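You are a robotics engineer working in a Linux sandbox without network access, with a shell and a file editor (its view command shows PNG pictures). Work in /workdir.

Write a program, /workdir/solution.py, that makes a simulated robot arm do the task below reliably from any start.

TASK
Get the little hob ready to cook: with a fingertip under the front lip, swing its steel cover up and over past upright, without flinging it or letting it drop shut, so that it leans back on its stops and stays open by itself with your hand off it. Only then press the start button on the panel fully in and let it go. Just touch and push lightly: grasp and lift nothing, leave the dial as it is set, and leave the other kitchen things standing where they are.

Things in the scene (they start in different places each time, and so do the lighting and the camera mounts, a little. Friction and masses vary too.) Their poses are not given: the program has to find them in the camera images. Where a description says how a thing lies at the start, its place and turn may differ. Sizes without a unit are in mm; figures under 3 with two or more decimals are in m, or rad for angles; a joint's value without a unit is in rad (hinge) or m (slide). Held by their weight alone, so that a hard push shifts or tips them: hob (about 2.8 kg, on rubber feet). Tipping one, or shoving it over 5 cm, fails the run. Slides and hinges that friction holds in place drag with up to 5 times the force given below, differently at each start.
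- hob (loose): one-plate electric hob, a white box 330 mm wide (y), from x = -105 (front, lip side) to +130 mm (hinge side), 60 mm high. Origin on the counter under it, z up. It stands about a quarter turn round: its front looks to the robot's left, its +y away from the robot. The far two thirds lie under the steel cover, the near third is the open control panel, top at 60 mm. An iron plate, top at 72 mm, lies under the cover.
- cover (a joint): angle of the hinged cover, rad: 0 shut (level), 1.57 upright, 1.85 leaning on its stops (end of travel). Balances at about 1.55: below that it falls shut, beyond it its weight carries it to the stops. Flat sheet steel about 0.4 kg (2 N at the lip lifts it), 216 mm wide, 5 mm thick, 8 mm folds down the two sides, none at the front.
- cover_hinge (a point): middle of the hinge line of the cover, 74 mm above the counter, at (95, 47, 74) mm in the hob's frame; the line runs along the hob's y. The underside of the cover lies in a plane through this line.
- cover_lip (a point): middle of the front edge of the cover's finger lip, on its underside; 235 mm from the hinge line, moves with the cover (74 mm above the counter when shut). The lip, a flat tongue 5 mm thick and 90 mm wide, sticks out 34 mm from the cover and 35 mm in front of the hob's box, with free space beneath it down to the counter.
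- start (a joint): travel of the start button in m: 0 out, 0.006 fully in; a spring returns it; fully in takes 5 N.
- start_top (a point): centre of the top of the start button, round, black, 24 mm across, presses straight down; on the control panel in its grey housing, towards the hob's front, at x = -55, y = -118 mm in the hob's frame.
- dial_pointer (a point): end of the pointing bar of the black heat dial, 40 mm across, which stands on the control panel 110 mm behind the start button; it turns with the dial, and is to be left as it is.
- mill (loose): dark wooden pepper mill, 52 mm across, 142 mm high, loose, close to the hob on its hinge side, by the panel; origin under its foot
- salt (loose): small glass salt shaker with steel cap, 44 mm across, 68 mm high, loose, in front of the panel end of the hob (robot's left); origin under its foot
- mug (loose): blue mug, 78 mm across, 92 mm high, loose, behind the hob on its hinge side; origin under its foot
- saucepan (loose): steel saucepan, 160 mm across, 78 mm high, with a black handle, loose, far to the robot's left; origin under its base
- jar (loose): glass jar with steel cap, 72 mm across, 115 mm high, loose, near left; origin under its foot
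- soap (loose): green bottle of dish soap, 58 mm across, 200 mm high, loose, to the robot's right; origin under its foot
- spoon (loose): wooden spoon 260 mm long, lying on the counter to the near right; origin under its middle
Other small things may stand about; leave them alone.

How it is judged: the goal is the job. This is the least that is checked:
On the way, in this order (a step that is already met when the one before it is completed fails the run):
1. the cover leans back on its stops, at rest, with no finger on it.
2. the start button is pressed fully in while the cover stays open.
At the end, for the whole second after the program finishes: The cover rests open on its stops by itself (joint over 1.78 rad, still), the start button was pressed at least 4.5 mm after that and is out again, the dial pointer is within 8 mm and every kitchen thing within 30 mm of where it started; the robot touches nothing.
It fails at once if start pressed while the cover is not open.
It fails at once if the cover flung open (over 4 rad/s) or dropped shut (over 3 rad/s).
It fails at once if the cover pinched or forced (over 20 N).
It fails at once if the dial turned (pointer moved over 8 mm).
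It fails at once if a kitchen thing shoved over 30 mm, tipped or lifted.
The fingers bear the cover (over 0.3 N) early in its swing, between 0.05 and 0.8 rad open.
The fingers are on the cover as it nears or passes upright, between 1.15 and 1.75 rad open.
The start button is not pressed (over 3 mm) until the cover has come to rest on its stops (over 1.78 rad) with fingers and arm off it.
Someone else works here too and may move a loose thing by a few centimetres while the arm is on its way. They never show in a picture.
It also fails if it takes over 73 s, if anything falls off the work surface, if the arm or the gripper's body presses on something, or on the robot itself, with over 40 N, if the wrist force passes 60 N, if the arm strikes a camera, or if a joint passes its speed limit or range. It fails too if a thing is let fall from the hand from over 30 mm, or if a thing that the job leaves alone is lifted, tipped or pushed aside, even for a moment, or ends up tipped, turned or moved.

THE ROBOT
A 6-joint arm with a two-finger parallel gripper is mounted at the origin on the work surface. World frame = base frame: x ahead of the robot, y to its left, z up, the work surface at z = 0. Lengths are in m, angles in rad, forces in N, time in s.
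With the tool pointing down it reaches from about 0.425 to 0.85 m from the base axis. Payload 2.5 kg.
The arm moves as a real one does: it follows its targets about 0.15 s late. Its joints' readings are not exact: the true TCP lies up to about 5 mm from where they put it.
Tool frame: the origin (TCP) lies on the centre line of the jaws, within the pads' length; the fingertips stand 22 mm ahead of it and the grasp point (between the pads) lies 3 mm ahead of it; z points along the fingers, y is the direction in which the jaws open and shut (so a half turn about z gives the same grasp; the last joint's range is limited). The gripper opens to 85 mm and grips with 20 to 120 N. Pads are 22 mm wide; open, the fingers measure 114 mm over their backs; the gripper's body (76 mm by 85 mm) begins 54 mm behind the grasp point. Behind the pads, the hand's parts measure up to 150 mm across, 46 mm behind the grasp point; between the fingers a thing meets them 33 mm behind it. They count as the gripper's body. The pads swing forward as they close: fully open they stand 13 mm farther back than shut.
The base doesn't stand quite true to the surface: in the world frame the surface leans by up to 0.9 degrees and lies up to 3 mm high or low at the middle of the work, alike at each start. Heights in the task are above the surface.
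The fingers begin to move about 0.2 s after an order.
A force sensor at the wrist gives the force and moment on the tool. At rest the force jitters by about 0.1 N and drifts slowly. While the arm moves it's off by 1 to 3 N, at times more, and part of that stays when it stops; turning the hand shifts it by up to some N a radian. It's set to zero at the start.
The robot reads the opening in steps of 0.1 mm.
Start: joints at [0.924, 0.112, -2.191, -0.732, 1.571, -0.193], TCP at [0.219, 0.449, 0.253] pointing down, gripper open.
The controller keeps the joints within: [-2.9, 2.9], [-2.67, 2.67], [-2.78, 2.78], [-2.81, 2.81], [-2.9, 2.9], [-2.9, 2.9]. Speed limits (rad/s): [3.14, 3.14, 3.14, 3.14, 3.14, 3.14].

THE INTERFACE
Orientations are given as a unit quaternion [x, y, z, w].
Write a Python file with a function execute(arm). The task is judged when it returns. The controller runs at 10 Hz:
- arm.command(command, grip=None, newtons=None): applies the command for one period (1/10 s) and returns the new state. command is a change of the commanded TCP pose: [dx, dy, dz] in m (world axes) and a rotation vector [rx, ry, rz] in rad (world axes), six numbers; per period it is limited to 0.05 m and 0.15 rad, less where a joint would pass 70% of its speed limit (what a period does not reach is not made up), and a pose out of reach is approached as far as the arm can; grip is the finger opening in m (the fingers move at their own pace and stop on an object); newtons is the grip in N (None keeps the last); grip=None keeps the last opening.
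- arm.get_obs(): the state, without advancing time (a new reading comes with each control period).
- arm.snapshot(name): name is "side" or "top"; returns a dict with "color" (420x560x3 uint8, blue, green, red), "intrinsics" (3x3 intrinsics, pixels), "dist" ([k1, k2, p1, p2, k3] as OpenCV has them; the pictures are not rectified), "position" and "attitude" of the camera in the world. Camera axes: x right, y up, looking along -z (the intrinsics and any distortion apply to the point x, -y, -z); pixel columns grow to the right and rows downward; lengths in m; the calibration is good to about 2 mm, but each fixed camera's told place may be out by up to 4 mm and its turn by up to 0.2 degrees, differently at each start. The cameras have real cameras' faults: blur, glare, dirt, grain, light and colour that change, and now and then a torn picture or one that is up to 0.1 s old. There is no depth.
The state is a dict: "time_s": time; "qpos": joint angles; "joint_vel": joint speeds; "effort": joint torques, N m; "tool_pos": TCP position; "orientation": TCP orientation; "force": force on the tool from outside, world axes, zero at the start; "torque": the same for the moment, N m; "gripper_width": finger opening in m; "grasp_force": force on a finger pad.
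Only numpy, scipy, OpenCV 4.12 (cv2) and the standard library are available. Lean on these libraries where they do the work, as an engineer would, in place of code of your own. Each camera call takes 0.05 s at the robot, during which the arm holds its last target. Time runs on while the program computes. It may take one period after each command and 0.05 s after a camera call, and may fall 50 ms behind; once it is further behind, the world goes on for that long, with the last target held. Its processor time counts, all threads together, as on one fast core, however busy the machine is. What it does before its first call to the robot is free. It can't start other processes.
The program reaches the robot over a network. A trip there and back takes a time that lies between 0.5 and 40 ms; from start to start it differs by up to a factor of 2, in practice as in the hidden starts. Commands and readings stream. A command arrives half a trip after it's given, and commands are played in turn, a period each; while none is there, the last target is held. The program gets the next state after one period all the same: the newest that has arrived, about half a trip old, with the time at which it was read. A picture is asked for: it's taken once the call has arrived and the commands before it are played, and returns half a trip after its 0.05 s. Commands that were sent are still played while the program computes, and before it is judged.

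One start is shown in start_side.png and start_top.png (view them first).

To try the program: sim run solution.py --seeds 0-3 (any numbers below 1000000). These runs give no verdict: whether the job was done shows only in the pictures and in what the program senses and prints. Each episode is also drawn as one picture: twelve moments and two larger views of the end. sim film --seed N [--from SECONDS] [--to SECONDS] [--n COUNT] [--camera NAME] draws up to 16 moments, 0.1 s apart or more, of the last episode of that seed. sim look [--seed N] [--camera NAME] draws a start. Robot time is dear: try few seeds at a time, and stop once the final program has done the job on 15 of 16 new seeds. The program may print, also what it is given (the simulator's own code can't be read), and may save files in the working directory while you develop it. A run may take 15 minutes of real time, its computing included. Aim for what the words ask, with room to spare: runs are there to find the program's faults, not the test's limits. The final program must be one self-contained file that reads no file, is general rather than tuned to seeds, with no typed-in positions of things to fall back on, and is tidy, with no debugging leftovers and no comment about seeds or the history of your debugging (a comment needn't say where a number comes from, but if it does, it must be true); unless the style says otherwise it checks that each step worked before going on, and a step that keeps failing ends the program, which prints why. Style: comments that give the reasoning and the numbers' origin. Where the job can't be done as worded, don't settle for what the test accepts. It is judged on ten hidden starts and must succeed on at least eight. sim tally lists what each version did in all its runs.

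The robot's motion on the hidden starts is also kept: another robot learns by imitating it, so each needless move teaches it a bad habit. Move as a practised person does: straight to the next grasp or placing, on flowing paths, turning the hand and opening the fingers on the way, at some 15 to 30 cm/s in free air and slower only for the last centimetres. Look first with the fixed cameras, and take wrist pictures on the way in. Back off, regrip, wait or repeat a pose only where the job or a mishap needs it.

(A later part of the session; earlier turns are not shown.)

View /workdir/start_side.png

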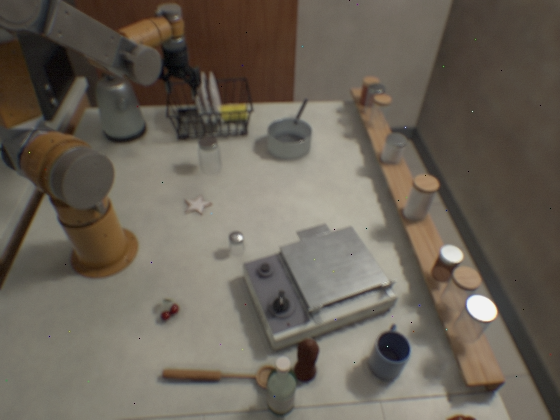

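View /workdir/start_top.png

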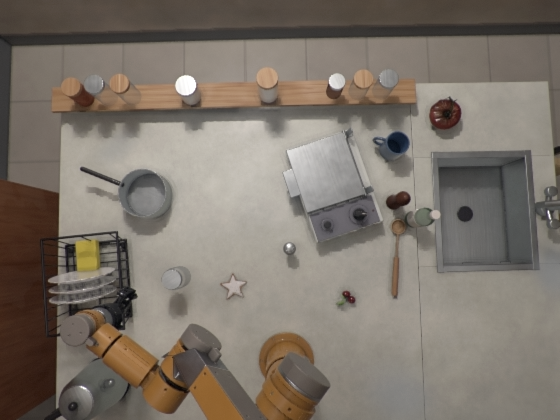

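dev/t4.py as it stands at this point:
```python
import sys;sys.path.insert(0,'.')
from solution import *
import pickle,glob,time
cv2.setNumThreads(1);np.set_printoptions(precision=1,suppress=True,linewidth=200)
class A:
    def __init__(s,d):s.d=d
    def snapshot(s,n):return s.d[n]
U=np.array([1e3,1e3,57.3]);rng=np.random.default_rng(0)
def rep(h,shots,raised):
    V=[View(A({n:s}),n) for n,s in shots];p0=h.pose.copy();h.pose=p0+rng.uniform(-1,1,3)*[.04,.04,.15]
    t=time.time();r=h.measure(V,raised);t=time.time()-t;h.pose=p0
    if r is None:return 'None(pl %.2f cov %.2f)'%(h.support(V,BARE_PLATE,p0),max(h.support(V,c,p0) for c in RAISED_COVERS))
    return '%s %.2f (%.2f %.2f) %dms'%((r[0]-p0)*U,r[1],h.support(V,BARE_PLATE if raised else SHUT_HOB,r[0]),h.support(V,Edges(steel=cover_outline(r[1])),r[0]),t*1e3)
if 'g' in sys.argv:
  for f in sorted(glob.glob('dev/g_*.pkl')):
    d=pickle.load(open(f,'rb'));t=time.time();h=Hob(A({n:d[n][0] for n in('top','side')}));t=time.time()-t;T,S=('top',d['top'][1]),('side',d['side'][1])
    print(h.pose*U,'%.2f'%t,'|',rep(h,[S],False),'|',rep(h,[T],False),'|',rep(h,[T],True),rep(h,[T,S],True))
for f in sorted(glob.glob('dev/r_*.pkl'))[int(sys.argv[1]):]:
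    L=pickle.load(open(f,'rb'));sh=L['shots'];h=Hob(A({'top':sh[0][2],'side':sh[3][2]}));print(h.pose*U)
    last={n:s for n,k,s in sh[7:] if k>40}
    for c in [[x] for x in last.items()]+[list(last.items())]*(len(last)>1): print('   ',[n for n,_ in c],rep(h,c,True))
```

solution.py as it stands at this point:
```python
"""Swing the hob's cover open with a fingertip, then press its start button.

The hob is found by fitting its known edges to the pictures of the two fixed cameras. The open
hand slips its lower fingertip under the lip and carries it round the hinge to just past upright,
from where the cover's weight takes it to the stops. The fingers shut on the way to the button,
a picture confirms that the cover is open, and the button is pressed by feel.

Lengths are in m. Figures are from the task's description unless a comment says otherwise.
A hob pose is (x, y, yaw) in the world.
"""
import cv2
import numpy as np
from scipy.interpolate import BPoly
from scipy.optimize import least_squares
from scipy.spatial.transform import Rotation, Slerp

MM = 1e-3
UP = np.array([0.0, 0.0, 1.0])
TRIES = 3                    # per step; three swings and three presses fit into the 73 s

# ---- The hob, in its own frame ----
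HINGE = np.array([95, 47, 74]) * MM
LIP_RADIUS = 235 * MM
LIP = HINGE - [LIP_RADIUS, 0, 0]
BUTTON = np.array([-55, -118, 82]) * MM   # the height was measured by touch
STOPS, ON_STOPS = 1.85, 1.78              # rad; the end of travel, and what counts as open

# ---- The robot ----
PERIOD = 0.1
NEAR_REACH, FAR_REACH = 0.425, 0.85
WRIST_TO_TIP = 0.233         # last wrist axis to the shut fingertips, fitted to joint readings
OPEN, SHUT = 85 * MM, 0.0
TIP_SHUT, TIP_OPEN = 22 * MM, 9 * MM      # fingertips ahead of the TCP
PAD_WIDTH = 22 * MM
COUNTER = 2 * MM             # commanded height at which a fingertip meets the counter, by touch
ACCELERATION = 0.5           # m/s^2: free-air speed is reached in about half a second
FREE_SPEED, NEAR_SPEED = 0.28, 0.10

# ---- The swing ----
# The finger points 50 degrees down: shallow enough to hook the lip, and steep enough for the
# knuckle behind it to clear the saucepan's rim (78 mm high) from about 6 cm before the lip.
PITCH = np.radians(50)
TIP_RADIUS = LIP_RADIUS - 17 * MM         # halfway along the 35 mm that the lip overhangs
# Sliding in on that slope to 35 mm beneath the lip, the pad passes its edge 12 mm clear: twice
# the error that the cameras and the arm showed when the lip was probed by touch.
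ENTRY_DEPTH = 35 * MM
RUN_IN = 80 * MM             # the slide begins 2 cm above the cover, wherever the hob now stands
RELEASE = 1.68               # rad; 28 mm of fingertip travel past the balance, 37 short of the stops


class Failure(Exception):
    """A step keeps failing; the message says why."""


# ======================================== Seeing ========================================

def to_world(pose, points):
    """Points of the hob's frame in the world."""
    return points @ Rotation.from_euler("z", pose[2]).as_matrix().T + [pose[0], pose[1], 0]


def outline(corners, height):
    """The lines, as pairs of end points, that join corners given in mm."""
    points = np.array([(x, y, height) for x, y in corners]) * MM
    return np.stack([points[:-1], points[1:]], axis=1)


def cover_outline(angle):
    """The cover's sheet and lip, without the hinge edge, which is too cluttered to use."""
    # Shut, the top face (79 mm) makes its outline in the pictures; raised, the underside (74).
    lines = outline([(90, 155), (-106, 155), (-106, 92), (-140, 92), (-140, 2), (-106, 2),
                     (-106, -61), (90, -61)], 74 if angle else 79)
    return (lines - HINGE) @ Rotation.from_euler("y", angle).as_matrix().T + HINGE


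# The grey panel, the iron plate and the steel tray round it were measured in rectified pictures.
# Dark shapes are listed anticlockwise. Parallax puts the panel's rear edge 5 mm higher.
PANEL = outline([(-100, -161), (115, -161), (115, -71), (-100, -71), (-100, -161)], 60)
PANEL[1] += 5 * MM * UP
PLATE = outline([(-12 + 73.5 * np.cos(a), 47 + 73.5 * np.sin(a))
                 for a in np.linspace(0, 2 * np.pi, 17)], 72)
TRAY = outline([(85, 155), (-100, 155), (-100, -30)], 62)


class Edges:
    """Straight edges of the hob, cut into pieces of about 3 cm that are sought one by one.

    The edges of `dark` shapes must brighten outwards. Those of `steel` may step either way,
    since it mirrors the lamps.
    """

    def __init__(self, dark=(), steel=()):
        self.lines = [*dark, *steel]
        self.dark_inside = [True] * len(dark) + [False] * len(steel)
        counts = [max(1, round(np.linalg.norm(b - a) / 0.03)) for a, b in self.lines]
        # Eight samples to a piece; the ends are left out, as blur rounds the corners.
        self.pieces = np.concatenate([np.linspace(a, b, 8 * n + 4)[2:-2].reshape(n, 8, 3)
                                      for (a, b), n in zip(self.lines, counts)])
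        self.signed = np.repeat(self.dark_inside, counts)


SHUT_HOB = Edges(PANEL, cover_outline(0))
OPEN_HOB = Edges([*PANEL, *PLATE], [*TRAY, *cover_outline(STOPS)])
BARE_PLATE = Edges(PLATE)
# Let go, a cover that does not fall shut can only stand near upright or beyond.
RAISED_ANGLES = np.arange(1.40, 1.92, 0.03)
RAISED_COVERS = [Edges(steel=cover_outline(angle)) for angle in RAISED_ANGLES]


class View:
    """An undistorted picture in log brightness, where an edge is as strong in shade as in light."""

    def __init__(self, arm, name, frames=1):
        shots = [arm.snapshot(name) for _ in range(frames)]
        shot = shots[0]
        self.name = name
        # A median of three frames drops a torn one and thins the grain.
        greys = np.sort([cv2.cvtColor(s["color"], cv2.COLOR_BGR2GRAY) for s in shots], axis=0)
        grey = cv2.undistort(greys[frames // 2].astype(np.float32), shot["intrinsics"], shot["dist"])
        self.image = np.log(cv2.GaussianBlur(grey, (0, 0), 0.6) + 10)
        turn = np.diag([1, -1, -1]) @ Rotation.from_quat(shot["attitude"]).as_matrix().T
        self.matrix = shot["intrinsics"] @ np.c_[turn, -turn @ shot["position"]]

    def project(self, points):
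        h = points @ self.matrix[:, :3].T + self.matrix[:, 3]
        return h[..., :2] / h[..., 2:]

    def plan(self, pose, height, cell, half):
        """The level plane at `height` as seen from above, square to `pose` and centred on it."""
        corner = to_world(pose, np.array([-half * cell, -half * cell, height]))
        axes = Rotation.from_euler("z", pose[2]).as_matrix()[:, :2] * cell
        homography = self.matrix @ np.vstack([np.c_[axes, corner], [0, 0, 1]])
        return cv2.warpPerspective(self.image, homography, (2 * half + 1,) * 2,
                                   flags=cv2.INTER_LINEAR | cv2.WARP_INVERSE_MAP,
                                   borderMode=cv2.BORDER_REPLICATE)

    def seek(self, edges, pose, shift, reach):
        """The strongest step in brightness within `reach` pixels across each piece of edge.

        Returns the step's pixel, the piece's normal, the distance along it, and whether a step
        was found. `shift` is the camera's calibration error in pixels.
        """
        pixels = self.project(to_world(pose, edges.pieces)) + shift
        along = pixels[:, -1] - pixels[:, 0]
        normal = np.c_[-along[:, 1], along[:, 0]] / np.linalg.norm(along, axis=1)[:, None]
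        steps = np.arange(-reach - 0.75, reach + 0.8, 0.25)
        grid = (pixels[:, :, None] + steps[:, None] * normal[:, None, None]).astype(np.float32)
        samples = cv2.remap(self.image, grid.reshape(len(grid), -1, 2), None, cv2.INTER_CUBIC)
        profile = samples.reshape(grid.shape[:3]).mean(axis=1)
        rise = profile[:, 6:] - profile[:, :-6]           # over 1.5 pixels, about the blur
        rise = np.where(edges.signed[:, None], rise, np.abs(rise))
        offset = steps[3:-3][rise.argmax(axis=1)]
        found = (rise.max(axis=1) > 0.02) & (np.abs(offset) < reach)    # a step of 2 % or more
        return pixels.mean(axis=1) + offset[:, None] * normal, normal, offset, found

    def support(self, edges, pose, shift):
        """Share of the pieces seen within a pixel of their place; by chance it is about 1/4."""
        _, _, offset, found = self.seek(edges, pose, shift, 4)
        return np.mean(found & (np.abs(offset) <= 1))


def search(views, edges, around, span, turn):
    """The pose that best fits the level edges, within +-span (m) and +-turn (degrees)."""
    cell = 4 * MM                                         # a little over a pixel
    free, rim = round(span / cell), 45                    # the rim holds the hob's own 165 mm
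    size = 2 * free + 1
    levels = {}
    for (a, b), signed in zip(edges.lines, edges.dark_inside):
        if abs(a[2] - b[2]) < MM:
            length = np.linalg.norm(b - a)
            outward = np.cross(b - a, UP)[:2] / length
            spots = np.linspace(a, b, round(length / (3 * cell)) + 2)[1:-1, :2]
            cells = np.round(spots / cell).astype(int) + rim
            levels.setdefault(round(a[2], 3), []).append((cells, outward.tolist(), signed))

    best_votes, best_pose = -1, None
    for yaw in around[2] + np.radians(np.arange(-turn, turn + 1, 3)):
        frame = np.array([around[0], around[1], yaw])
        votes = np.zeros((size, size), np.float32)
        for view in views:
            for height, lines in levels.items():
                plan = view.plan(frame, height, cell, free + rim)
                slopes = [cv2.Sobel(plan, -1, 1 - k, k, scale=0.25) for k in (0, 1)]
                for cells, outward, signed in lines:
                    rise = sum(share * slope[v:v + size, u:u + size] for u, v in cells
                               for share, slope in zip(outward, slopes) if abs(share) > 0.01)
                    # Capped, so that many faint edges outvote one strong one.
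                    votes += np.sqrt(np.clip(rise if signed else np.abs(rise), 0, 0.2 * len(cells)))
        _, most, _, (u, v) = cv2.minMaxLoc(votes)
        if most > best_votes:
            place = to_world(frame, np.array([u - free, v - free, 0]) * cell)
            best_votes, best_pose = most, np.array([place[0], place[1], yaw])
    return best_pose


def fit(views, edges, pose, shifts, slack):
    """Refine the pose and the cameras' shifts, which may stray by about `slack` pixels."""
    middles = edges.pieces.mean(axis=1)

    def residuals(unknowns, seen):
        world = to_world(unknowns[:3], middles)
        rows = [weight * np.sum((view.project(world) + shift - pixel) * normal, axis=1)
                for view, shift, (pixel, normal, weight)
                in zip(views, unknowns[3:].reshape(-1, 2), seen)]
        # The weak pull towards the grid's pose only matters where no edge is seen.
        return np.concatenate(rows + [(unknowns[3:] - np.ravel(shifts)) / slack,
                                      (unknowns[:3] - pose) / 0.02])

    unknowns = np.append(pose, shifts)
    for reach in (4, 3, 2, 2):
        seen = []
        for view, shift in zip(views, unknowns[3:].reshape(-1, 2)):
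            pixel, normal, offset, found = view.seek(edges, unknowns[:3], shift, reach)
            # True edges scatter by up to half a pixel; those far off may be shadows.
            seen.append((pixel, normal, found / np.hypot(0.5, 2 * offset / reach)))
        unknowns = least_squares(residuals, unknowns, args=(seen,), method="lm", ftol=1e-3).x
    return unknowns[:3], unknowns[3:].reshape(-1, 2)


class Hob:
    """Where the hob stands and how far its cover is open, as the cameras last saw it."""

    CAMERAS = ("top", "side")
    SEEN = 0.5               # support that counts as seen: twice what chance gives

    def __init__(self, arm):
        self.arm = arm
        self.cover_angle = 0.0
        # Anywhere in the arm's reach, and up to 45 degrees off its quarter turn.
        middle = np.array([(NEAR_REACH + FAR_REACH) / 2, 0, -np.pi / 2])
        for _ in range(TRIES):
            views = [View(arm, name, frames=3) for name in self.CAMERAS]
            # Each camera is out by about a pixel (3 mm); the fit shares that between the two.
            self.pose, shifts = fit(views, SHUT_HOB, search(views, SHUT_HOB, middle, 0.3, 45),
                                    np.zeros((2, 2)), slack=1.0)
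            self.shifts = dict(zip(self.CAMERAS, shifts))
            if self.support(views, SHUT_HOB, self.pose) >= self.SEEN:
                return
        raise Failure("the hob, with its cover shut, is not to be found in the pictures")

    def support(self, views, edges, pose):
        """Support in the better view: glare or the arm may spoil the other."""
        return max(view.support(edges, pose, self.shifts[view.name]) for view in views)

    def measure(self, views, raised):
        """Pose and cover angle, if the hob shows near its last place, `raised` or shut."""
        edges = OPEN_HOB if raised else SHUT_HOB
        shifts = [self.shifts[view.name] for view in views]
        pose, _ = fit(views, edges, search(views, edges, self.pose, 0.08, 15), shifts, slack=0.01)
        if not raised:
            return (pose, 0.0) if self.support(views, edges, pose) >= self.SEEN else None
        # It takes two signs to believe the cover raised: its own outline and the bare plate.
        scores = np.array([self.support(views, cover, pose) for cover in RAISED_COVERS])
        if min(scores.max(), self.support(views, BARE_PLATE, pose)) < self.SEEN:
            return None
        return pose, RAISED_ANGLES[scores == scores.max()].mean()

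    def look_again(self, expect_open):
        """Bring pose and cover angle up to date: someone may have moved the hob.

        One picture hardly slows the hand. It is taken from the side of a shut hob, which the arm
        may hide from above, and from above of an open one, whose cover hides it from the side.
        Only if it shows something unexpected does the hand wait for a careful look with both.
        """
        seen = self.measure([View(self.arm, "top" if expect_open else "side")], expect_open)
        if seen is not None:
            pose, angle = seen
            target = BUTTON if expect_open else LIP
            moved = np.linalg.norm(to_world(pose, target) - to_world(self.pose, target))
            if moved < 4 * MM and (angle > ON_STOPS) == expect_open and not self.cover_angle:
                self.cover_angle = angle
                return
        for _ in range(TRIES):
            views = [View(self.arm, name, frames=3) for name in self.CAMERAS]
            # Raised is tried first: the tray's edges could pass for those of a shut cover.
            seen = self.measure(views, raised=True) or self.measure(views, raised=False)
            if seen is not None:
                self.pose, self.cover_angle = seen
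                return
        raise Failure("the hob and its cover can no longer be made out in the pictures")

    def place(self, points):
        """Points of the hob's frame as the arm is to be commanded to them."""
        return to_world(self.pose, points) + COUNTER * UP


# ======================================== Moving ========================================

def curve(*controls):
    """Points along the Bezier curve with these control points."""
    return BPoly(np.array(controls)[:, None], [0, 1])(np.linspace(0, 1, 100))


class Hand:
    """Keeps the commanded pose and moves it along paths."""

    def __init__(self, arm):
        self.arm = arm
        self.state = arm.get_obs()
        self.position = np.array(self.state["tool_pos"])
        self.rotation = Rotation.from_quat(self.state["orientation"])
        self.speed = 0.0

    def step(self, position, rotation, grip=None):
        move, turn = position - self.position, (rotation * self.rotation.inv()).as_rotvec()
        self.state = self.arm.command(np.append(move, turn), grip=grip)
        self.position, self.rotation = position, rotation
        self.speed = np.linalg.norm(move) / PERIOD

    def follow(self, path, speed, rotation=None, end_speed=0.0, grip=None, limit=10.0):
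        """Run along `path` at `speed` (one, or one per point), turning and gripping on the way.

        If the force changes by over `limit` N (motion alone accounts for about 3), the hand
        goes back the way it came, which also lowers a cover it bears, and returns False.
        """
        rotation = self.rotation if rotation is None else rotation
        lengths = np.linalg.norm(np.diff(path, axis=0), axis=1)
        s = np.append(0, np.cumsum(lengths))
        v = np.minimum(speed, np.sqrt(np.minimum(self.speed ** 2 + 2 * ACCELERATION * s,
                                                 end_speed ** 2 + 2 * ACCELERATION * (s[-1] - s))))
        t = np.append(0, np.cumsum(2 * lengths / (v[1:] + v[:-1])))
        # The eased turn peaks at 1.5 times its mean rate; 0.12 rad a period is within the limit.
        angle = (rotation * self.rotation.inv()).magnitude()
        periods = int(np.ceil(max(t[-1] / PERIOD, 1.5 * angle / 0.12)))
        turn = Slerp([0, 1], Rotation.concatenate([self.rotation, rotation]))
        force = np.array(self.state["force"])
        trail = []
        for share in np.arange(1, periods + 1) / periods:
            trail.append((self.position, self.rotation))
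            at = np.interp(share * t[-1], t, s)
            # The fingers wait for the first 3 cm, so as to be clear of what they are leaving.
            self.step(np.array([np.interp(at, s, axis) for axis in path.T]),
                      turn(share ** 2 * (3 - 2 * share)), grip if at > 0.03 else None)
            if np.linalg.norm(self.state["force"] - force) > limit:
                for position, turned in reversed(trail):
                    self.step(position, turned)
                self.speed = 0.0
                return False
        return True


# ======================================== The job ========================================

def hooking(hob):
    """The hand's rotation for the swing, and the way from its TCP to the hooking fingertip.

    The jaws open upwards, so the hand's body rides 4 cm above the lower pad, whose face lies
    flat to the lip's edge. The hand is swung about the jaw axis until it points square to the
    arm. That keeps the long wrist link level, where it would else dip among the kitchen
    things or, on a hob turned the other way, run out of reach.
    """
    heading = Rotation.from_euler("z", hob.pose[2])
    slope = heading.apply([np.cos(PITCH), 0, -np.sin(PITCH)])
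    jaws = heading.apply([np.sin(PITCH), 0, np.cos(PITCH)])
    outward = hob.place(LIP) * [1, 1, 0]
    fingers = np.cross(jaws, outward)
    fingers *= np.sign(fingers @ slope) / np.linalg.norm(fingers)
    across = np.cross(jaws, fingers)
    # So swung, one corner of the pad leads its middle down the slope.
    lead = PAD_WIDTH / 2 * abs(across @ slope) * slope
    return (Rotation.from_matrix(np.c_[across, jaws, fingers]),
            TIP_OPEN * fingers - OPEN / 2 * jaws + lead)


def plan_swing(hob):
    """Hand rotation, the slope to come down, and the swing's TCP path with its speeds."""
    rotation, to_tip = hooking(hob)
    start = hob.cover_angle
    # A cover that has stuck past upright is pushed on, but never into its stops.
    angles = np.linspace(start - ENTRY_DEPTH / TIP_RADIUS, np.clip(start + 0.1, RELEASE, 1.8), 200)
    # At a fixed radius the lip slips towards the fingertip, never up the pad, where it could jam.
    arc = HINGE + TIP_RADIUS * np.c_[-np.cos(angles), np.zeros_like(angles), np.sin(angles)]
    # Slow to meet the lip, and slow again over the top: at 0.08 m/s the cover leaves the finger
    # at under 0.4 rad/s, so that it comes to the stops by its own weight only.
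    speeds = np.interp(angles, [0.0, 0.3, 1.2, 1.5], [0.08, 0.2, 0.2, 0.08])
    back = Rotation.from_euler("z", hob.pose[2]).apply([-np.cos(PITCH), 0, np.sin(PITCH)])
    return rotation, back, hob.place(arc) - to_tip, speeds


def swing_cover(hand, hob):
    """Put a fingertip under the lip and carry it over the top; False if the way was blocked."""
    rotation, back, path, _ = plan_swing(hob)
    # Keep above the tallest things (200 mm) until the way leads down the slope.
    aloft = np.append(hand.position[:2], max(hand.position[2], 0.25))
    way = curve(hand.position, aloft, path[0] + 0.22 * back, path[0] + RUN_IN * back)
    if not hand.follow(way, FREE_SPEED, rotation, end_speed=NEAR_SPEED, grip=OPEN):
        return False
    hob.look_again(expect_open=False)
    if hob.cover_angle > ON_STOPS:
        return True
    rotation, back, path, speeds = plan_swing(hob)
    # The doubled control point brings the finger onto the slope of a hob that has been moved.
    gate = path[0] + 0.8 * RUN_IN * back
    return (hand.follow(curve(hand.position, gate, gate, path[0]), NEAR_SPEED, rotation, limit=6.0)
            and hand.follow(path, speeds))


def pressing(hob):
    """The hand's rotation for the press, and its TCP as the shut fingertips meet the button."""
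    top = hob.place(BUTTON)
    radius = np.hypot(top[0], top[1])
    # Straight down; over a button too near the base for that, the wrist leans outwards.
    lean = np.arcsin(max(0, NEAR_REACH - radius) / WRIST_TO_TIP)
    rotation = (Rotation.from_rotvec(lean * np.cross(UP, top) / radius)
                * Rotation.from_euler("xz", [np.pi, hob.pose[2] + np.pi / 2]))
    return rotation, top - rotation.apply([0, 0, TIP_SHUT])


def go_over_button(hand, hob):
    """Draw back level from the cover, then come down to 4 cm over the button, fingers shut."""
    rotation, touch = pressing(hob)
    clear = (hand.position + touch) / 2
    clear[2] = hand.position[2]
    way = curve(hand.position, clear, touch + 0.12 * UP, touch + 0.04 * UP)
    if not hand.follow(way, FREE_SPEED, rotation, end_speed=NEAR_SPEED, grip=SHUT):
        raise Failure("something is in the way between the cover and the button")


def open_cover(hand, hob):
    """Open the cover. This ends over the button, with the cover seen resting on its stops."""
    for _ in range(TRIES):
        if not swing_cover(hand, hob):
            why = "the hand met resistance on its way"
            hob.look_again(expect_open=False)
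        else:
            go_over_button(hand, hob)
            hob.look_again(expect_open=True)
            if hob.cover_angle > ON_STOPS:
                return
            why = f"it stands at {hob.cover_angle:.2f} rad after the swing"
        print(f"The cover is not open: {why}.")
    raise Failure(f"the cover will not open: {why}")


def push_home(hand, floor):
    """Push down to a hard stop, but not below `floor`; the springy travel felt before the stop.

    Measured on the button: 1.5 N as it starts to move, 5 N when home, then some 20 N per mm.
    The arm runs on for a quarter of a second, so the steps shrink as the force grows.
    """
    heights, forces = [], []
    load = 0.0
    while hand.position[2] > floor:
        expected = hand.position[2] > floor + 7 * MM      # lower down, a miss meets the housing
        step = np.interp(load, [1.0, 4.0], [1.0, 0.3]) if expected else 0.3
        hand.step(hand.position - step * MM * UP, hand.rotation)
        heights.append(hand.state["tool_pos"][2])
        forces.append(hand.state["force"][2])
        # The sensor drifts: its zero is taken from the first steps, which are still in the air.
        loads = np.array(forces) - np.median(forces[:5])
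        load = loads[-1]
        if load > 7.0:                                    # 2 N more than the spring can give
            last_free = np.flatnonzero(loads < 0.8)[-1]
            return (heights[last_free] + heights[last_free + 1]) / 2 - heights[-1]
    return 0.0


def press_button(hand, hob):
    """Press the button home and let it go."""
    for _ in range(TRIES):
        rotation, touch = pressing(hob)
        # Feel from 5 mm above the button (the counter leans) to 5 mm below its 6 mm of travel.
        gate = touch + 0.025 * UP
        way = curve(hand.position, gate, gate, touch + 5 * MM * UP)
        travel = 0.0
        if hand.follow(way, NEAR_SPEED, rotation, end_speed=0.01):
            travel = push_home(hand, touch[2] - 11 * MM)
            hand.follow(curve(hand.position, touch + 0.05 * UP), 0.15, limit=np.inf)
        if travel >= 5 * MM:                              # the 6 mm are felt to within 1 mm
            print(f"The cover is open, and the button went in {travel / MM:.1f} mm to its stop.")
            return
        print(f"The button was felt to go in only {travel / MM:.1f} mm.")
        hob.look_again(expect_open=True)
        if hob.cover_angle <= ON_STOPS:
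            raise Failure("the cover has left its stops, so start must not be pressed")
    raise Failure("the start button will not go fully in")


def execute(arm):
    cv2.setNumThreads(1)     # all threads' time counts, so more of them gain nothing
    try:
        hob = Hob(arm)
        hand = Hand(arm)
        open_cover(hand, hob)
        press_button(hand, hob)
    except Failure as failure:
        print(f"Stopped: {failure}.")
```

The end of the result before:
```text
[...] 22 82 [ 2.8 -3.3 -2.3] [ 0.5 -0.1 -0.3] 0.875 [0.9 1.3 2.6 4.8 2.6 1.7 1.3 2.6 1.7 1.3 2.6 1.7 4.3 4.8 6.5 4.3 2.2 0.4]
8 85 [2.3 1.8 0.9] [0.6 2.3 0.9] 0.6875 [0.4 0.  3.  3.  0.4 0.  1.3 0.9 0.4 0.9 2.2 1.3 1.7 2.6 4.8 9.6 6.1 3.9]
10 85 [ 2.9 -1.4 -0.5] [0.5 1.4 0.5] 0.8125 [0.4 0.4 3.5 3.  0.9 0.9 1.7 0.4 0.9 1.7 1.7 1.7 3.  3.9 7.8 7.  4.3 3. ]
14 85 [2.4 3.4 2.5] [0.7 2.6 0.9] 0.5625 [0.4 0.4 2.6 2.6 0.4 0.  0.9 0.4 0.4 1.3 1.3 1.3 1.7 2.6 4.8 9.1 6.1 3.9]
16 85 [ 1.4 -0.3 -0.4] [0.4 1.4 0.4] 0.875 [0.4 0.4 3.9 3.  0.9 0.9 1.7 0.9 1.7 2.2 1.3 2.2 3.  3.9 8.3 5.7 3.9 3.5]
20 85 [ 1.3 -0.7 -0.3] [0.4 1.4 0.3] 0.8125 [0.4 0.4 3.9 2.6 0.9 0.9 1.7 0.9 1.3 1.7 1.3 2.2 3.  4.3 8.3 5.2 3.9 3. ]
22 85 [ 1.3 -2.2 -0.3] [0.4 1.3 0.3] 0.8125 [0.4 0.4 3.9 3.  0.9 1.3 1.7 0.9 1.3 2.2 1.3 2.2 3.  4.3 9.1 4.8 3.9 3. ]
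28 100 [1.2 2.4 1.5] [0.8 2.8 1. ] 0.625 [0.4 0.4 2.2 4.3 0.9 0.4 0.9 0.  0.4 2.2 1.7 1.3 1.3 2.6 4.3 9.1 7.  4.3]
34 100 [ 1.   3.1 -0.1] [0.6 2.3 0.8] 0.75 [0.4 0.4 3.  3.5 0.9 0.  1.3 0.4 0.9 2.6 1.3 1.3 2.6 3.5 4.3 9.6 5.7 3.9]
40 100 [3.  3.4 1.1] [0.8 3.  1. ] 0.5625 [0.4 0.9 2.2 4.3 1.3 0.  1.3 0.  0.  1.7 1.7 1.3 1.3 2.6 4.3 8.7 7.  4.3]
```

```bash
cd /workdir; python3 - <<'E'
s=open('solution.py').read()
def cut(a,b,new):
    global s
    i=s.index(a);j=s.index(b,i);s=s[:i]+new+s[j:]
s=s.replace('''BARE_PLATE = Edges(PLATE)
''','''BARE_HOB = Edges([*PANEL, *PLATE], TRAY)
BARE_PLATE = Edges(PLATE)
''')
cut('    def measure(','    def place(','''    def relocate(self, views, rough, fine):
        """The pose near the last one, sought by the edges `rough` and fitted to `fine`."""
        shifts = [self.shifts[view.name] for view in views]
        return fit(views, fine, search(views, rough, self.pose, 0.08, 15), shifts, slack=0.01)[0]

    def see_shut(self, views):
        """Pose and cover angle, or None if the pictures show no shut hob."""
        pose = self.relocate(views, SHUT_HOB, SHUT_HOB)
        return (pose, 0.0) if self.support(views, SHUT_HOB, pose) >= self.SEEN else None

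    def see_raised(self, views):
        """Pose and cover angle, or None if the pictures show no raised cover."""
        # The cover is left out of the fit, so that its angle is a measurement of its own.
        pose = self.relocate(views, OPEN_HOB, BARE_HOB)
        scores = np.array([[view.support(cover, pose, self.shifts[view.name]) for view in views]
                           for cover in RAISED_COVERS])
        best = np.argmax(np.convolve(scores.sum(axis=1), [1, 2, 1], "same"))
        # Two signs are added, the cover's outline and the bare plate. In sample pictures they
        # came to under 0.8 for a shut cover and over 1.1 for a raised one.
        if scores[best].max() + self.support(views, BARE_PLATE, pose) < 0.85:
            return None
        return pose, RAISED_ANGLES[best]

    def look_again(self, after_swing):
        """Bring pose and cover angle up to date: someone may have moved the hob.

        One picture hardly slows the hand. It is taken from the side of a shut hob, which the arm
        may hide from above, and from above of an open one, whose cover hides it from the side.
        Only if it shows something unexpected does the hand wait for a careful look with both.
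        """
        raised = after_swing or self.cover_angle > 0
        see = self.see_raised if raised else self.see_shut
        seen = see([View(self.arm, "top" if raised else "side")])
        if seen is not None:
            pose, angle = seen
            target = BUTTON if after_swing else LIP
            moved = np.linalg.norm(to_world(pose, target) - to_world(self.pose, target))
            if moved < 4 * MM and (angle > ON_STOPS) == after_swing:
                self.cover_angle = angle
                return
        for _ in range(TRIES):
            views = [View(self.arm, name, frames=3) for name in self.CAMERAS]
            # Raised is tried first: the tray's edges could pass for those of a shut cover.
            seen = (raised and self.see_raised(views)) or self.see_shut(views)
            if seen is not None:
                self.pose, self.cover_angle = seen
                return
        raise Failure("the hob and its cover can no longer be made out in the pictures")

''')
cut('def open_cover','def push_home','''def open_cover(hand, hob):
    """Open the cover. This ends over the button, with the cover seen resting on its stops."""
    for _ in range(TRIES):
        if swing_cover(hand, hob):
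            go_over_button(hand, hob)
            hob.look_again(after_swing=True)
            if hob.cover_angle > ON_STOPS:
                return
            why = f"it stands at {hob.cover_angle:.2f} rad after the swing"
        else:
            hob.look_again(after_swing=True)
            why = "the hand met resistance on its way"
        print(f"The cover is not open yet: {why}.")
    raise Failure(f"the cover will not open: {why}")


''')
s=s.replace('expect_open=False','after_swing=False').replace('expect_open=True','after_swing=True')
open('solution.py','w').write(s)
E
cat > dev/mk.sh <<'E'
sed 's/^def execute(arm)/def run(arm)/' solution.py > dev/try.py
cat >> dev/try.py <<'F'
def _wrap(m,raised):
  def _mm(s,views):
    r=m(s,views);edges=BARE_PLATE if raised else SHUT_HOB
    s.arm.log.setdefault('pose',s.pose);s.arm.log['shifts']=s.shifts;s.arm.log.setdefault('poses',[]).append(s.pose)
    if r is None: print('measure',len(views),raised,None)
    else: print('measure',len(views),raised,(s.pose*[1e3,1e3,57.3]).round(),((r[0]-s.pose)*[1e3,1e3,57.3]).round(1),round(r[1],2),'sup %.2f %.2f'%(s.support(views,edges,r[0]),s.support(views,Edges(steel=cover_outline(r[1])),r[0])))
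    return r
  return _mm
Hob.see_shut=_wrap(Hob.see_shut,False);Hob.see_raised=_wrap(Hob.see_raised,True)
F
cat dev/rec.py >> dev/try.py
E
sed -i 's/r=h.measure(V,raised)/r=(h.see_raised if raised else h.see_shut)(V)/' dev/t4.py; python3 dev/t4.py -4 g | cut -d'|' -f1,4; sh dev/mk.sh; sim run dev/try.py --seeds 26-31 | grep -v -e pkl -e printed;  sim tally | tail -2
```

```text
[ 604.3 -138.1 -111.2] 0.77 | None(pl 0.00 cov 0.43) None(pl 0.06 cov 0.43)
[574.8 -31.6 -73.8] 0.75 | None(pl 0.00 cov 0.48) None(pl 0.00 cov 0.48)
[ 587.5    1.3 -102.4] 0.67 | None(pl 0.19 cov 0.52) None(pl 0.19 cov 0.52)
[550.2 -49.8 -99.6] 0.44 | None(pl 0.00 cov 0.61) None(pl 0.00 cov 0.61)
[ 601.5 -170.2  -75.5] 0.45 | None(pl 0.06 cov 0.30) None(pl 0.06 cov 0.30)
[ 594.2 -106.4 -106.7] 0.72 | None(pl 0.00 cov 0.52) None(pl 0.19 cov 0.52)
[570.6 -97.2 -95.9] 0.82 | None(pl 0.06 cov 0.61) None(pl 0.06 cov 0.61)
[578.7 142.4 -87.6] 0.86 | None(pl 0.00 cov 0.48) None(pl 0.00 cov 0.48)
[636.   28.8 -83.8] 0.85 | None(pl 0.00 cov 0.57) None(pl 0.00 cov 0.57)
[641.1 -22.5 -89.7] 0.87 | None(pl 0.00 cov 0.35) None(pl 0.00 cov 0.35)
[542.6  66.6 -91.8] 0.52 | None(pl 0.00 cov 0.26) None(pl 0.00 cov 0.26)
[619.3 -25.6 -85.3] 0.48 | None(pl 0.00 cov 0.57) None(pl 0.06 cov 0.57)
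[ 587.4    1.2 -102.4]
    ['side'] None(pl 0.06 cov 0.70)
    ['top'] [ 0.2 -0.3 -0.4] 1.82 (0.88 0.57) 141ms
    ['side', 'top'] [ 0.6 -0.1 -0.2] 1.85 (0.88 0.65) 190ms
[ 594.  -105.2 -106.7]
    ['side'] [-0.3  0.9  0.3] 1.85 (0.38 0.70) 64ms
[578.7 142.5 -87.6]
    ['side'] None(pl 0.06 cov 0.74)
[ 558.7  -82.5 -120.5]
    ['side'] None(pl 0.19 cov 0.30)
    ['top'] [1.1 2.6 1. ] 1.85 (0.50 0.78) 66ms
    ['side', 'top'] [-0.8  2.   0.8] 1.85 (0.56 0.83) 133ms
seed 26: ran (13.41 s, 0.38 s of it while the program computed)
  peaks (forces smoothed over 0.04 s; joint_speed as a share of its limit): {'wrist_N': 11.85, 'joint_speed': 0.2}
    measure 1 False [648. -55. -87.] [ 0.1 -0.1 -0.1] 0.0 sup 0.88 0.78
    measure 1 True [648. -55. -87.] [-0.8 -1.5 -0.2] 1.85 sup 1.00 0.74
    The cover is open, and the button went in 6.7 mm to its stop.
seed 27: ran (13.32 s, 0.1 s of it while the program computed)
  peaks (forces smoothed over 0.04 s; joint_speed as a share of its limit): {'wrist_N': 10.09, 'joint_speed': 0.26}
    measure 1 False [ 559.  -82. -120.] [-1.5  0.8 -0.1] 0.0 sup 0.79 0.87
    measure 1 True [ 559.  -82. -120.] [-0.1  0.4  0.1] 1.82 sup 0.81 0.87
    The cover is open, and the button went in 5.9 mm to its stop.
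seed 28: ran (13.14 s, 0.07 s of it while the program computed)
  peaks (forces smoothed over 0.04 s; joint_speed as a share of its limit): {'wrist_N': 9.8, 'joint_speed': 0.22}
    measure 1 False [602.  32. -99.] [-0.2  0.   0. ] 0.0 sup 0.67 0.91
    measure 1 True [602.  32. -99.] [-0.1  0.6  0.2] 1.82 sup 0.94 0.48
    The cover is open, and the button went in 6.4 mm to its stop.
seed 29: ran (13.31 s, 0.38 s of it while the program computed)
  peaks (forces smoothed over 0.04 s; joint_speed as a share of its limit): {'wrist_N': 9.99, 'joint_speed': 0.22}
    measure 1 False [ 583. -103.  -86.] [ 0.2 -0.5  0.2] 0.0 sup 0.84 1.00
    measure 1 True [ 583. -103.  -86.] [-0.   1.1 -0. ] 1.82 sup 0.94 0.87
    The cover is open, and the button went in 6.6 mm to its stop.
seed 30: ran (12.83 s, 0.1 s of it while the program computed)
  peaks (forces smoothed over 0.04 s; joint_speed as a share of its limit): {'wrist_N': 11.25, 'joint_speed': 0.22}
    measure 1 False [629.  46. -70.] [ 0.3  0.3 -0.2] 0.0 sup 0.84 0.70
    measure 1 True [629.  46. -70.] [-1.1  1.2  0. ] 1.82 sup 0.94 0.65
    The cover is open, and the button went in 6.2 mm to its stop.
seed 31: ran (13.47 s, 0.11 s of it while the program computed)
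  peaks (forces smoothed over 0.04 s; joint_speed as a share of its limit): {'wrist_N': 10.37, 'joint_speed': 0.23}
    measure 1 False [ 635. -103.  -83.] [-0.5  0.1 -0.2] 0.0 sup 0.93 0.87
    measure 1 True [ 635. -103.  -83.] [ 3.5 -0.2 -0.9] 1.85 sup 0.56 0.91
    measure 2 True [ 635. -103.  -83.] [ 0.1 -0.3  0. ] 1.85 sup 1.00 0.74
    The cover is open, and the button went in 6.3 mm to its stop.
seed 26 drawn, picture: /workdir/pics/film_25_26.png
seed 27 drawn, picture: /workdir/pics/film_25_27.png
seed 28 drawn, picture: /workdir/pics/film_25_28.png
seed 29 drawn, picture: /workdir/pics/film_25_29.png
seed 30 drawn, picture: /workdir/pics/film_25_30.png
seed 31 drawn, picture: /workdir/pics/film_25_31.png
6 run
version 6, dev/try.py: 6 runs, on seeds 26-31; peak wrist force 12 N, highest fall 0 mm, largest shift of a thing to be left alone 0 mm
The program as it stands hasn't run.
```

```bash
cd /workdir; cat > dev/t6.py <<'E'
import pickle,glob,sys,numpy as np,cv2
np.set_printoptions(precision=1,suppress=True,linewidth=220)
ims=[]
for f in sorted(glob.glob('dev/r_*.pkl'))[int(sys.argv[1]):]:
    L=pickle.load(open(f,'rb'));S=L['st'];t=np.array([o['time_s'] for o in S]);P=np.array([o['tool_pos'] for o in S]);F=np.array([o['force'] for o in S])
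    c=np.cumsum(L['cmd'],0)[:,:3]+P[0]
    k=len(S)-30+np.argmax(F[-30:,2]);print('t0 %.2f'%t[1],'v',(np.linalg.norm(np.diff(P,axis=0),axis=1)/np.diff(t)*100).round().astype(int));print('   Fz',F[k-22:k+4,2],'bottom cmd z %.1f'%((c[k-22:k+4,2].min()-.022)*1e3))
    a=[s for n,_,s in L['shots'] if n=='top'];ims.append(np.dstack([a[0]['color'][...,1],a[-1]['color'][...,1],a[-1]['color'][...,1]])[60:330,60:480])
while len(ims)%3:ims.append(ims[0]*0)
cv2.imwrite('dev/z.png',np.vstack([np.hstack(ims[i:i+3]) for i in range(0,len(ims),3)]))
E
python3 dev/t6.py -6
```

View /workdir/dev/z.png

View /workdir/pics/film_25_27.png

```text
t0 0.52 v [ 0  2  6 11 15 20 24 26 27 27 27 27 27 27 27 28 27 27 27 27 27 27 27 27 27 27 23 19 12  4  9  9  9  9  9  9  9  7  4  1  6  8  8  8  8 10 12 14 17 19 20 20 20 20 20 19 19 20 19 19 16 14 11 10  9  8  8  8  7  4  3  7 12
 17 22 25 27 27 27 27 27 27 26 23 19 12  6  8  9  7  5  2  1  1  1  1  1  1  1  1  1  0  0  0  0  0  0  0  0  1  5  9 13 13  9]
   Fz [-0.1 -0.2  0.3 -0.4 -0.3  0.3 -0.   0.3  0.1 -0.3  1.7  2.2  2.8  2.9  3.5  3.9  4.   4.3  4.3  4.9  4.8  7.8  9.3  3.3  1.1 -0.2] bottom cmd z 77.4
t0 0.80 v [ 0  1  6 10 15 19 24 26 27 27 27 27 27 27 27 27 27 27 27 27 27 27 27 26 23 19 12  5  9  9  9  9  9  9  9  7  3  2  7  8  8  8  8 10 12 14 17 19 19 20 19 20 20 20 20 19 20 19 17 14 11  9  8  8  8  8  7  4  2  7 13 17 22
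 25 27 27 28 28 27 26 26 23 19 12  6  8  9  7  5  3  2  1  1  1  1  1  1  1  1  1  0  0  0  0  0  0  1  5  9 13 13  9]
   Fz [-0.8  0.1  0.2 -0.4 -0.4 -0.2  0.   0.3  0.   0.   1.7  2.   2.7  2.9  3.1  3.9  4.3  4.4  4.7  4.5  4.6  8.   9.4  3.6  1.1 -0. ] bottom cmd z 77.9
t0 0.80 v [ 0  2  6 11 16 21 25 27 28 28 28 28 28 28 28 28 28 28 28 28 28 28 28 27 24 20 12  4  9  9  9  9  9  9  9  7  4  2  6  9  7  8  8 10 12 14 17 19 20 19 19 20 20 20 20 19 20 19 16 14 11  9  8  8  8  8  7  4  2  7 13 17 22
 25 27 27 28 27 27 26 26 24 19 12  7  9  9  8  5  2  1  1  1  1  1  1  1  1  1  0  0  0  0  0  0  0  0  1  5  9 13 13  9]
   Fz [-0.  -0.4  0.1 -0.3 -0.2  0.2 -0.  -0.1 -0.1  0.9  1.8  2.4  3.4  3.3  4.   3.6  4.1  4.4  4.6  4.6  6.   9.1 10.5  3.7  1.4 -0.1] bottom cmd z 77.6
t0 0.51 v [ 0  1  5 10 14 19 23 26 27 27 27 27 27 27 27 27 27 27 27 27 27 27 26 23 19 12  3  8  9  9  9  9  9  9  8  4  1  6  9  7  8  8 10 12 14 16 19 20 20 20 20 20 19 19 20 20 19 17 14 12 10  8  8  8  8  7  4  2  7 12 17 21 25
 27 27 27 28 26 27 26 24 19 12  6  9  9  8  5  2  1  1  1  1  1  1  1  1  1  0  0  0  0  0  0  0  0  0  1  5  8 13 13  9]
   Fz [ 0.   0.3 -0.3 -0.3  0.2  0.1  0.1  0.1  0.2  1.6  2.   2.9  3.1  3.6  3.6  4.1  4.2  4.2  4.6  4.8  5.1  7.2  9.3  4.1  2.1  0.4] bottom cmd z 77.0
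t0 0.53 v [ 0  2  6 11 16 21 25 27 28 28 28 28 28 28 28 28 28 28 28 27 24 20 12  5  9  9  9  9  9  9  9  7  3  2  7  8  8  8  8 10 12 14 17 18 19 20 20 20 20 20 20 20 19 19 16 13 11  9  8  8  8  8  7  4  2  7 12 17 22 25 27 27 28
 27 27 27 25 24 19 12  7  9  9  8  6  2  1  1  1  1  1  1  1  1  1  1  0  0  0  0  0  0  0  0  1  5  9 13 13  9]
   Fz [ 0.7 -0.4 -0.2 -0.6 -0.2  0.4 -0.2  0.1 -0.4  1.7  2.5  2.6  3.1  3.2  4.   4.   4.   4.2  4.3  4.6  5.1  8.9 10.2  3.5  1.1 -0.8] bottom cmd z 77.2
t0 0.53 v [ 0  1  6 10 15 20 24 26 27 27 27 27 27 27 27 27 27 27 27 27 27 27 27 27 26 23 19 12  5  9 10  9  9  9  9  9  7  3  2  7  8  7  8  8 10 12 14 17 18 19 20 20 20 20 20 20 20 19 19 16 13 11  9  8  8  8  8  7  4  2  7 12 17
 22 25 27 28 28 27 27 27 25 24 19  5  6 10  9  7  4  1  1  1  1  1  1  1  1  1  1  0  0  0  0  0  0  0  1  5  9 13 13  9]
   Fz [ 0.4  0.3  0.  -0.1 -0.7 -0.4 -0.3  0.1  0.1 -0.1  1.6  2.3  2.6  2.8  3.5  3.8  4.   4.4  4.5  4.7  5.   8.   9.4  3.5  1.1 -0.3] bottom cmd z 78.1
```

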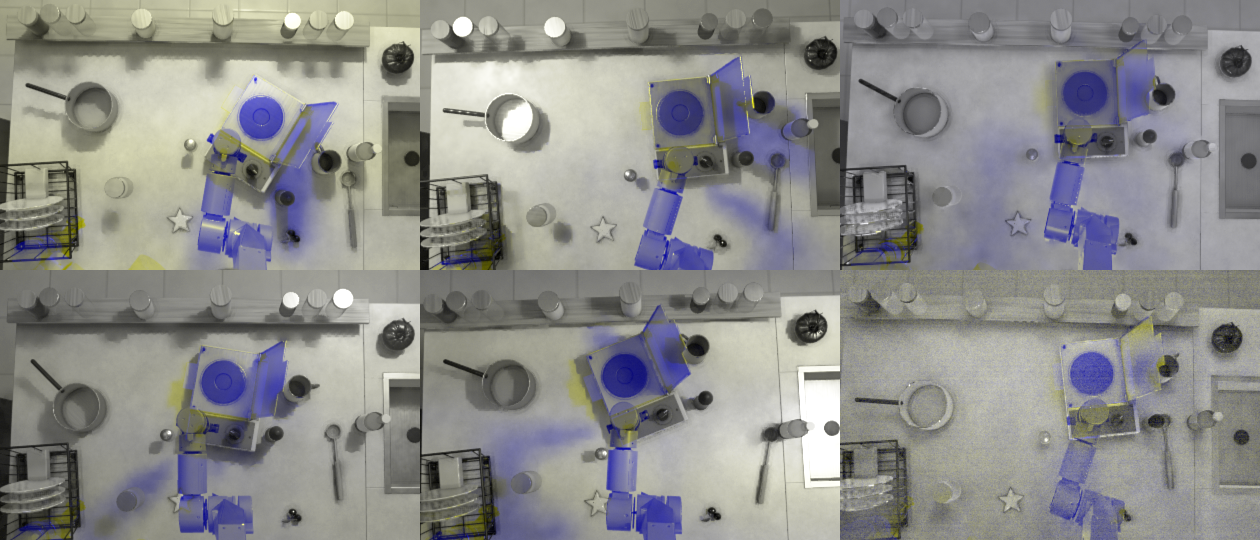

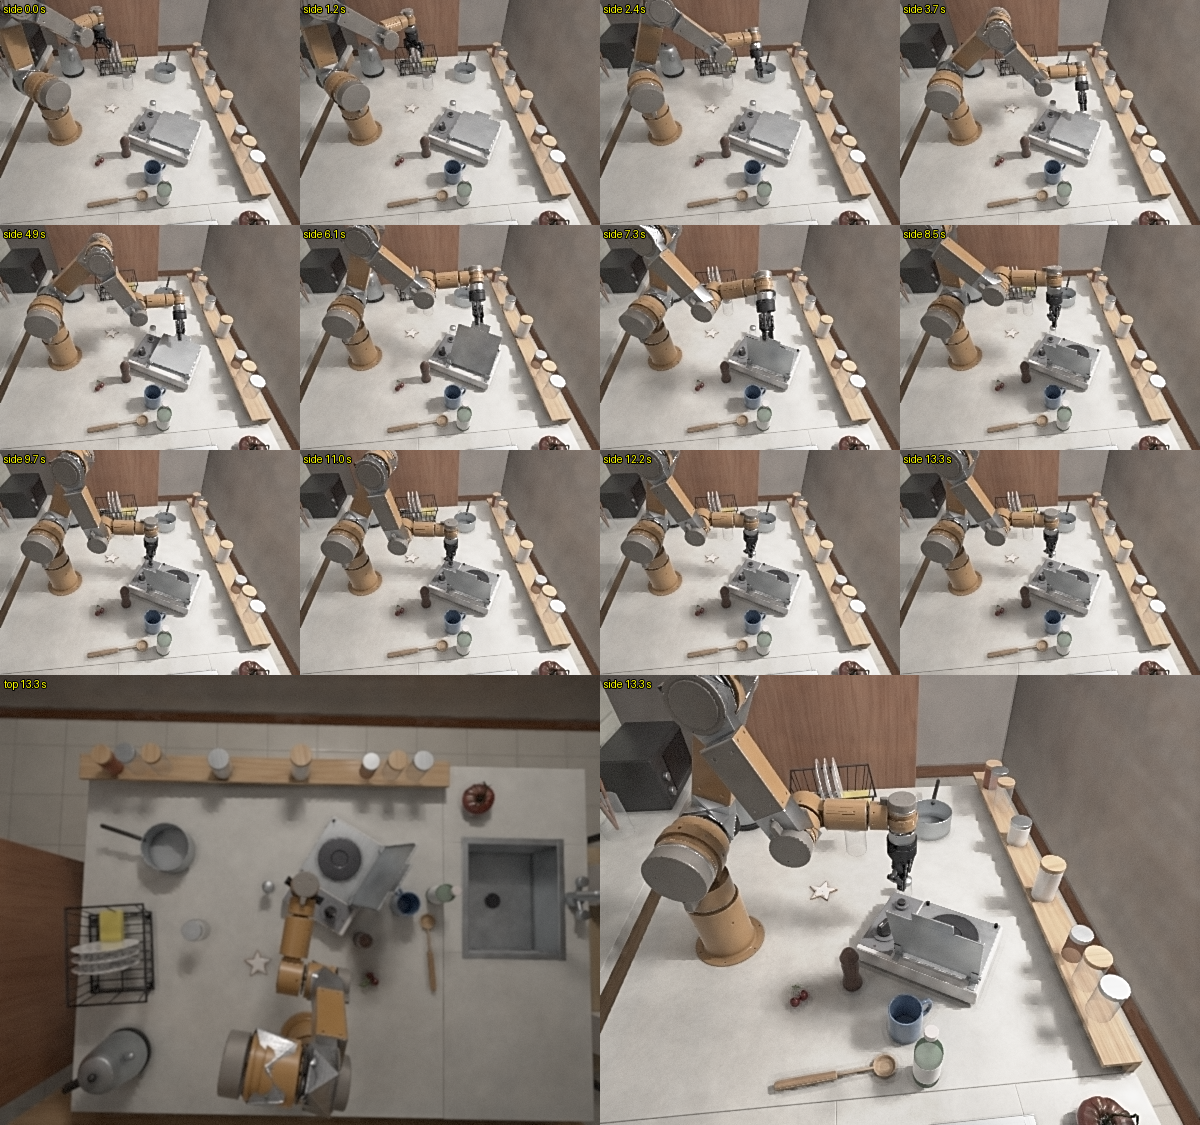

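```bash
cd /workdir; python3 - <<'E'
s=open('solution.py').read()
s=s.replace("if moved < 4 * MM and (angle > ON_STOPS) == after_swing:","# One grainy picture can be out by 5 mm; a real move is of centimetres.\n            if moved < 7 * MM and (angle > ON_STOPS) == after_swing:")
s=s.replace("OPEN, SHUT = 85 * MM, 0.0\n","OPEN, SHUT = 85 * MM, 2 * MM              # shut just short of the pads squeezing each other\n")
open('solution.py','w').write(s)
E
sh dev/mk.sh
(cat dev/try.py; cat <<'E'
_i=Hob.__init__
def _ii(s,a): _i(s,a); s.pose=s.pose+[.025,-.03,.09]
Hob.__init__=_ii
_g=go_over_button
def go_over_button(hand,hob): hob.pose=hob.pose+[-.025,.025,-.08]; _g(hand,hob)
E
) > dev/fA.py
(cat dev/try.py; cat <<'E'
_s=swing_cover;_n=[0];NEAR_REACH=.48
def swing_cover(hand,hob):
    global TIP_RADIUS
    TIP_RADIUS=.25 if _n[0]==0 else .218;_n[0]+=1
    return _s(hand,hob)
E
) > dev/fB.py
sim run dev/fA.py --seeds 36; sim run dev/fB.py --seeds 3; sim run dev/try.py --seeds 34; sim run dev/try.py --seeds 10; sim tally | tail -4; python3 dev/t6.py -4
```

```text
seed 36: ran (14.25 s, 0.17 s of it while the program computed)
  peaks (forces smoothed over 0.04 s; joint_speed as a share of its limit): {'wrist_N': 9.54, 'joint_speed': 0.31}
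  printed:
    measure 1 False [ 560. -122. -106.] [-25.6  29.9  -5.5] 0.0 sup 0.72 0.91
    measure 2 False [ 560. -122. -106.] [-25.1  29.9  -5.4] 0.0 sup 0.74 0.96
    measure 1 True [ 510.  -67. -116.] [ 25.  -25.2   4.8] 1.82 sup 1.00 0.74
    measure 2 True [ 510.  -67. -116.] [ 24.7 -25.    4.5] 1.82 sup 1.00 0.70
    The cover is open, and the button went in 5.8 mm to its stop.
    /workdir/dev/r_1799221284925410945.pkl
seed 36 drawn, picture: /workdir/pics/film_26_36.png
1 run
seed 3: ran (20.82 s, 0.07 s of it while the program computed)
  peaks (forces smoothed over 0.04 s; joint_speed as a share of its limit): {'wrist_N': 9.93, 'joint_speed': 0.27}
  printed:
    measure 1 False [ 602. -170.  -75.] [ 0.3 -0.  -0.1] 0.0 sup 0.77 0.96
    measure 1 True None
    measure 2 True None
    measure 2 False [ 602. -170.  -75.] [-0.3  0.  -0. ] 0.0 sup 0.79 1.00
    The cover is not open yet: it stands at 0.00 rad after the swing.
    measure 1 False [ 601. -170.  -75.] [ 0.9 -0.  -0.2] 0.0 sup 0.86 0.96
    measure 1 True [ 601. -170.  -75.] [ 0.4 -0.7 -0.2] 1.88 sup 0.81 0.78
    The cover is open, and the button went in 5.9 mm to its stop.
    /workdir/dev/r_1799221354414006944.pkl
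seed 3 drawn, picture: /workdir/pics/film_27_3.png
1 run
seed 34: ran (12.92 s, 0.2 s of it while the program computed)
  peaks (forces smoothed over 0.04 s; joint_speed as a share of its limit): {'wrist_N': 10.17, 'joint_speed': 0.24}
  printed:
    measure 1 False [559. 155. -94.] [-0.3  0.3 -0.4] 0.0 sup 0.79 0.91
    measure 1 True [559. 155. -94.] [0.2 1.8 0.1] 1.85 sup 0.88 0.83
    The cover is open, and the button went in 5.9 mm to its stop.
    /workdir/dev/r_1799221400637290813.pkl
seed 34 drawn, picture: /workdir/pics/film_28_34.png
1 run
seed 10: ran (13.25 s, 0.29 s of it while the program computed)
  peaks (forces smoothed over 0.04 s; joint_speed as a share of its limit): {'wrist_N': 11.66, 'joint_speed': 0.21}
  printed:
    measure 1 False [619. -26. -85.] [-0.1 -0.2 -0.3] 0.0 sup 0.84 0.74
    measure 1 True [619. -26. -85.] [-0.4 -2.4 -0.1] 1.82 sup 1.00 0.57
    The cover is open, and the button went in 5.9 mm to its stop.
    /workdir/dev/r_1799221449550449983.pkl
seed 10 drawn, picture: /workdir/pics/film_29_10.png
1 run
version 7, dev/fA.py: 1 runs, on seeds 36; peak wrist force 10 N, highest fall 0 mm, largest shift of a thing to be left alone 0 mm
version 8, dev/fB.py: 1 runs, on seeds 3; peak wrist force 10 N, highest fall 0 mm, largest shift of a thing to be left alone 0 mm
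version 9, dev/try.py: 2 runs, on seeds 10,34; peak wrist force 12 N, highest fall 0 mm, largest shift of a thing to be left alone 0 mm
The program as it stands hasn't run.
t0 0.60 v [ 0  2  6 11 16 21 25 27 28 28 28 28 28 28 28 28 28 28 28 28 28 28 28 28 27 24 20  4  6  9  7  9  9  9  9  9  8  4  2  6  7  8  8  8 10 12 14 17 19 20 20 20 20 20 19 20 19 19 18 16 14 11 10  9  8  8  8  7  4  3  8 12 17
 22 26 27 27 27 27 28 26 27 26 23 19  4  6  9  9  9  9  8  4  2  1  1  1  1  1  1  1  1  1  0  0  0  0  0  0  0  0  1  5  9 13 13  9]
   Fz [ 0.2  0.9 -0.  -0.6 -0.2 -0.4  0.3  0.  -0.2 -0.1  2.   2.7  2.8  3.2  3.6  3.6  4.1  4.5  4.4  4.6  4.7  7.3  9.1  3.7  1.1 -0.9] bottom cmd z 77.6
t0 0.48 v [ 0  2  6 10 15 20 24 27 27 27 27 27 27 27 27 27 27 27 27 27 27 27 27 27 24 19 12  6  9  9  9  9  9  9  9  7  3  2  7  8  8  8  8 10 12 13 15 18 20 20 20 20 21 20 20 20 20 21 20 18 16 14 12 10  9  8  8  8  8  7  4  2  8
 12 17 21 25 26 27 27 27 27 27 26 26 23 19  5  7 17 22 25 27 27 27 27 27 26 23 19 12  7  9  9  9  9  9  9  9  7  3  2  7  7  8  8  8 10 12 14 16 19 20 20 20 20 20 20 20 20 20 18 16 13 11  9  8  8  8  8  7  4  2  8 12 17
 22 26 27 27 27 27 27 27 25 24 19 12  7  9  9  8  6  3  1  1  1  1  1  1  1  1  0  0  0  0  0  0  0  0  1  4  9 13 13  9]
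   Fz [-0.2 -0.   0.   0.1 -0.3 -0.3 -0.5 -0.1 -0.4 -0.   1.9  2.3  2.7  3.2  3.6  3.9  4.1  4.4  4.6  4.6  4.8  8.   9.8  3.6  1.1 -0.8] bottom cmd z 78.6
t0 0.62 v [ 0  2  6 10 15 20 24 26 27 27 28 27 27 27 27 27 27 27 27 23 19 12  4  8  9  9  9  9  9  9  7  4  1  7  8  8  8  8 10 12 14 17 19 20 20 20 20 20 19 20 20 19 19 16 14 11 10  8  8  8  8  7  4  3  7 12 17 22 25 27 27 27 27
 27 27 26 23 19 12  6  8  9  7  5  2  1  1  1  1  1  1  1  1  1  0  0  0  0  0  0  0  0  0  0  1  5  9 13 13  9]
   Fz [ 0.3 -0.3 -0.3 -0.1  0.4 -0.  -0.3  0.3  0.2  1.7  2.2  2.8  3.2  3.6  3.7  4.3  3.9  4.2  4.1  4.8  4.8  7.6  9.1  3.7  1.2 -0.2] bottom cmd z 76.5
t0 0.72 v [ 0  1  6 10 15 19 24 26 27 27 27 27 27 27 27 27 27 27 27 27 27 27 27 24 19 12  4  9  9  9  9  9  9  9  8  4  1  6  9  7  8  8 10 12 14 16 19 20 20 19 19 20 20 20 19 20 19 17 14 11  9  8  8  8  8  7  4  2  7 12 17 21 25
 27 27 27 28 27 26 26 24 19 12  6  9  9  8  6  2  1  1  1  1  1  1  1  1  1  0  0  0  0  0  0  0  0  0  5  8 13 13  9]
   Fz [ 0.8  0.2 -0.3 -0.1 -0.2 -0.1  0.1  0.2  0.1 -0.2  1.9  2.2  2.9  3.1  3.5  4.   4.2  4.1  4.7  4.6  5.2  8.9 11.   3.9  1.6 -0.8] bottom cmd z 77.4
```

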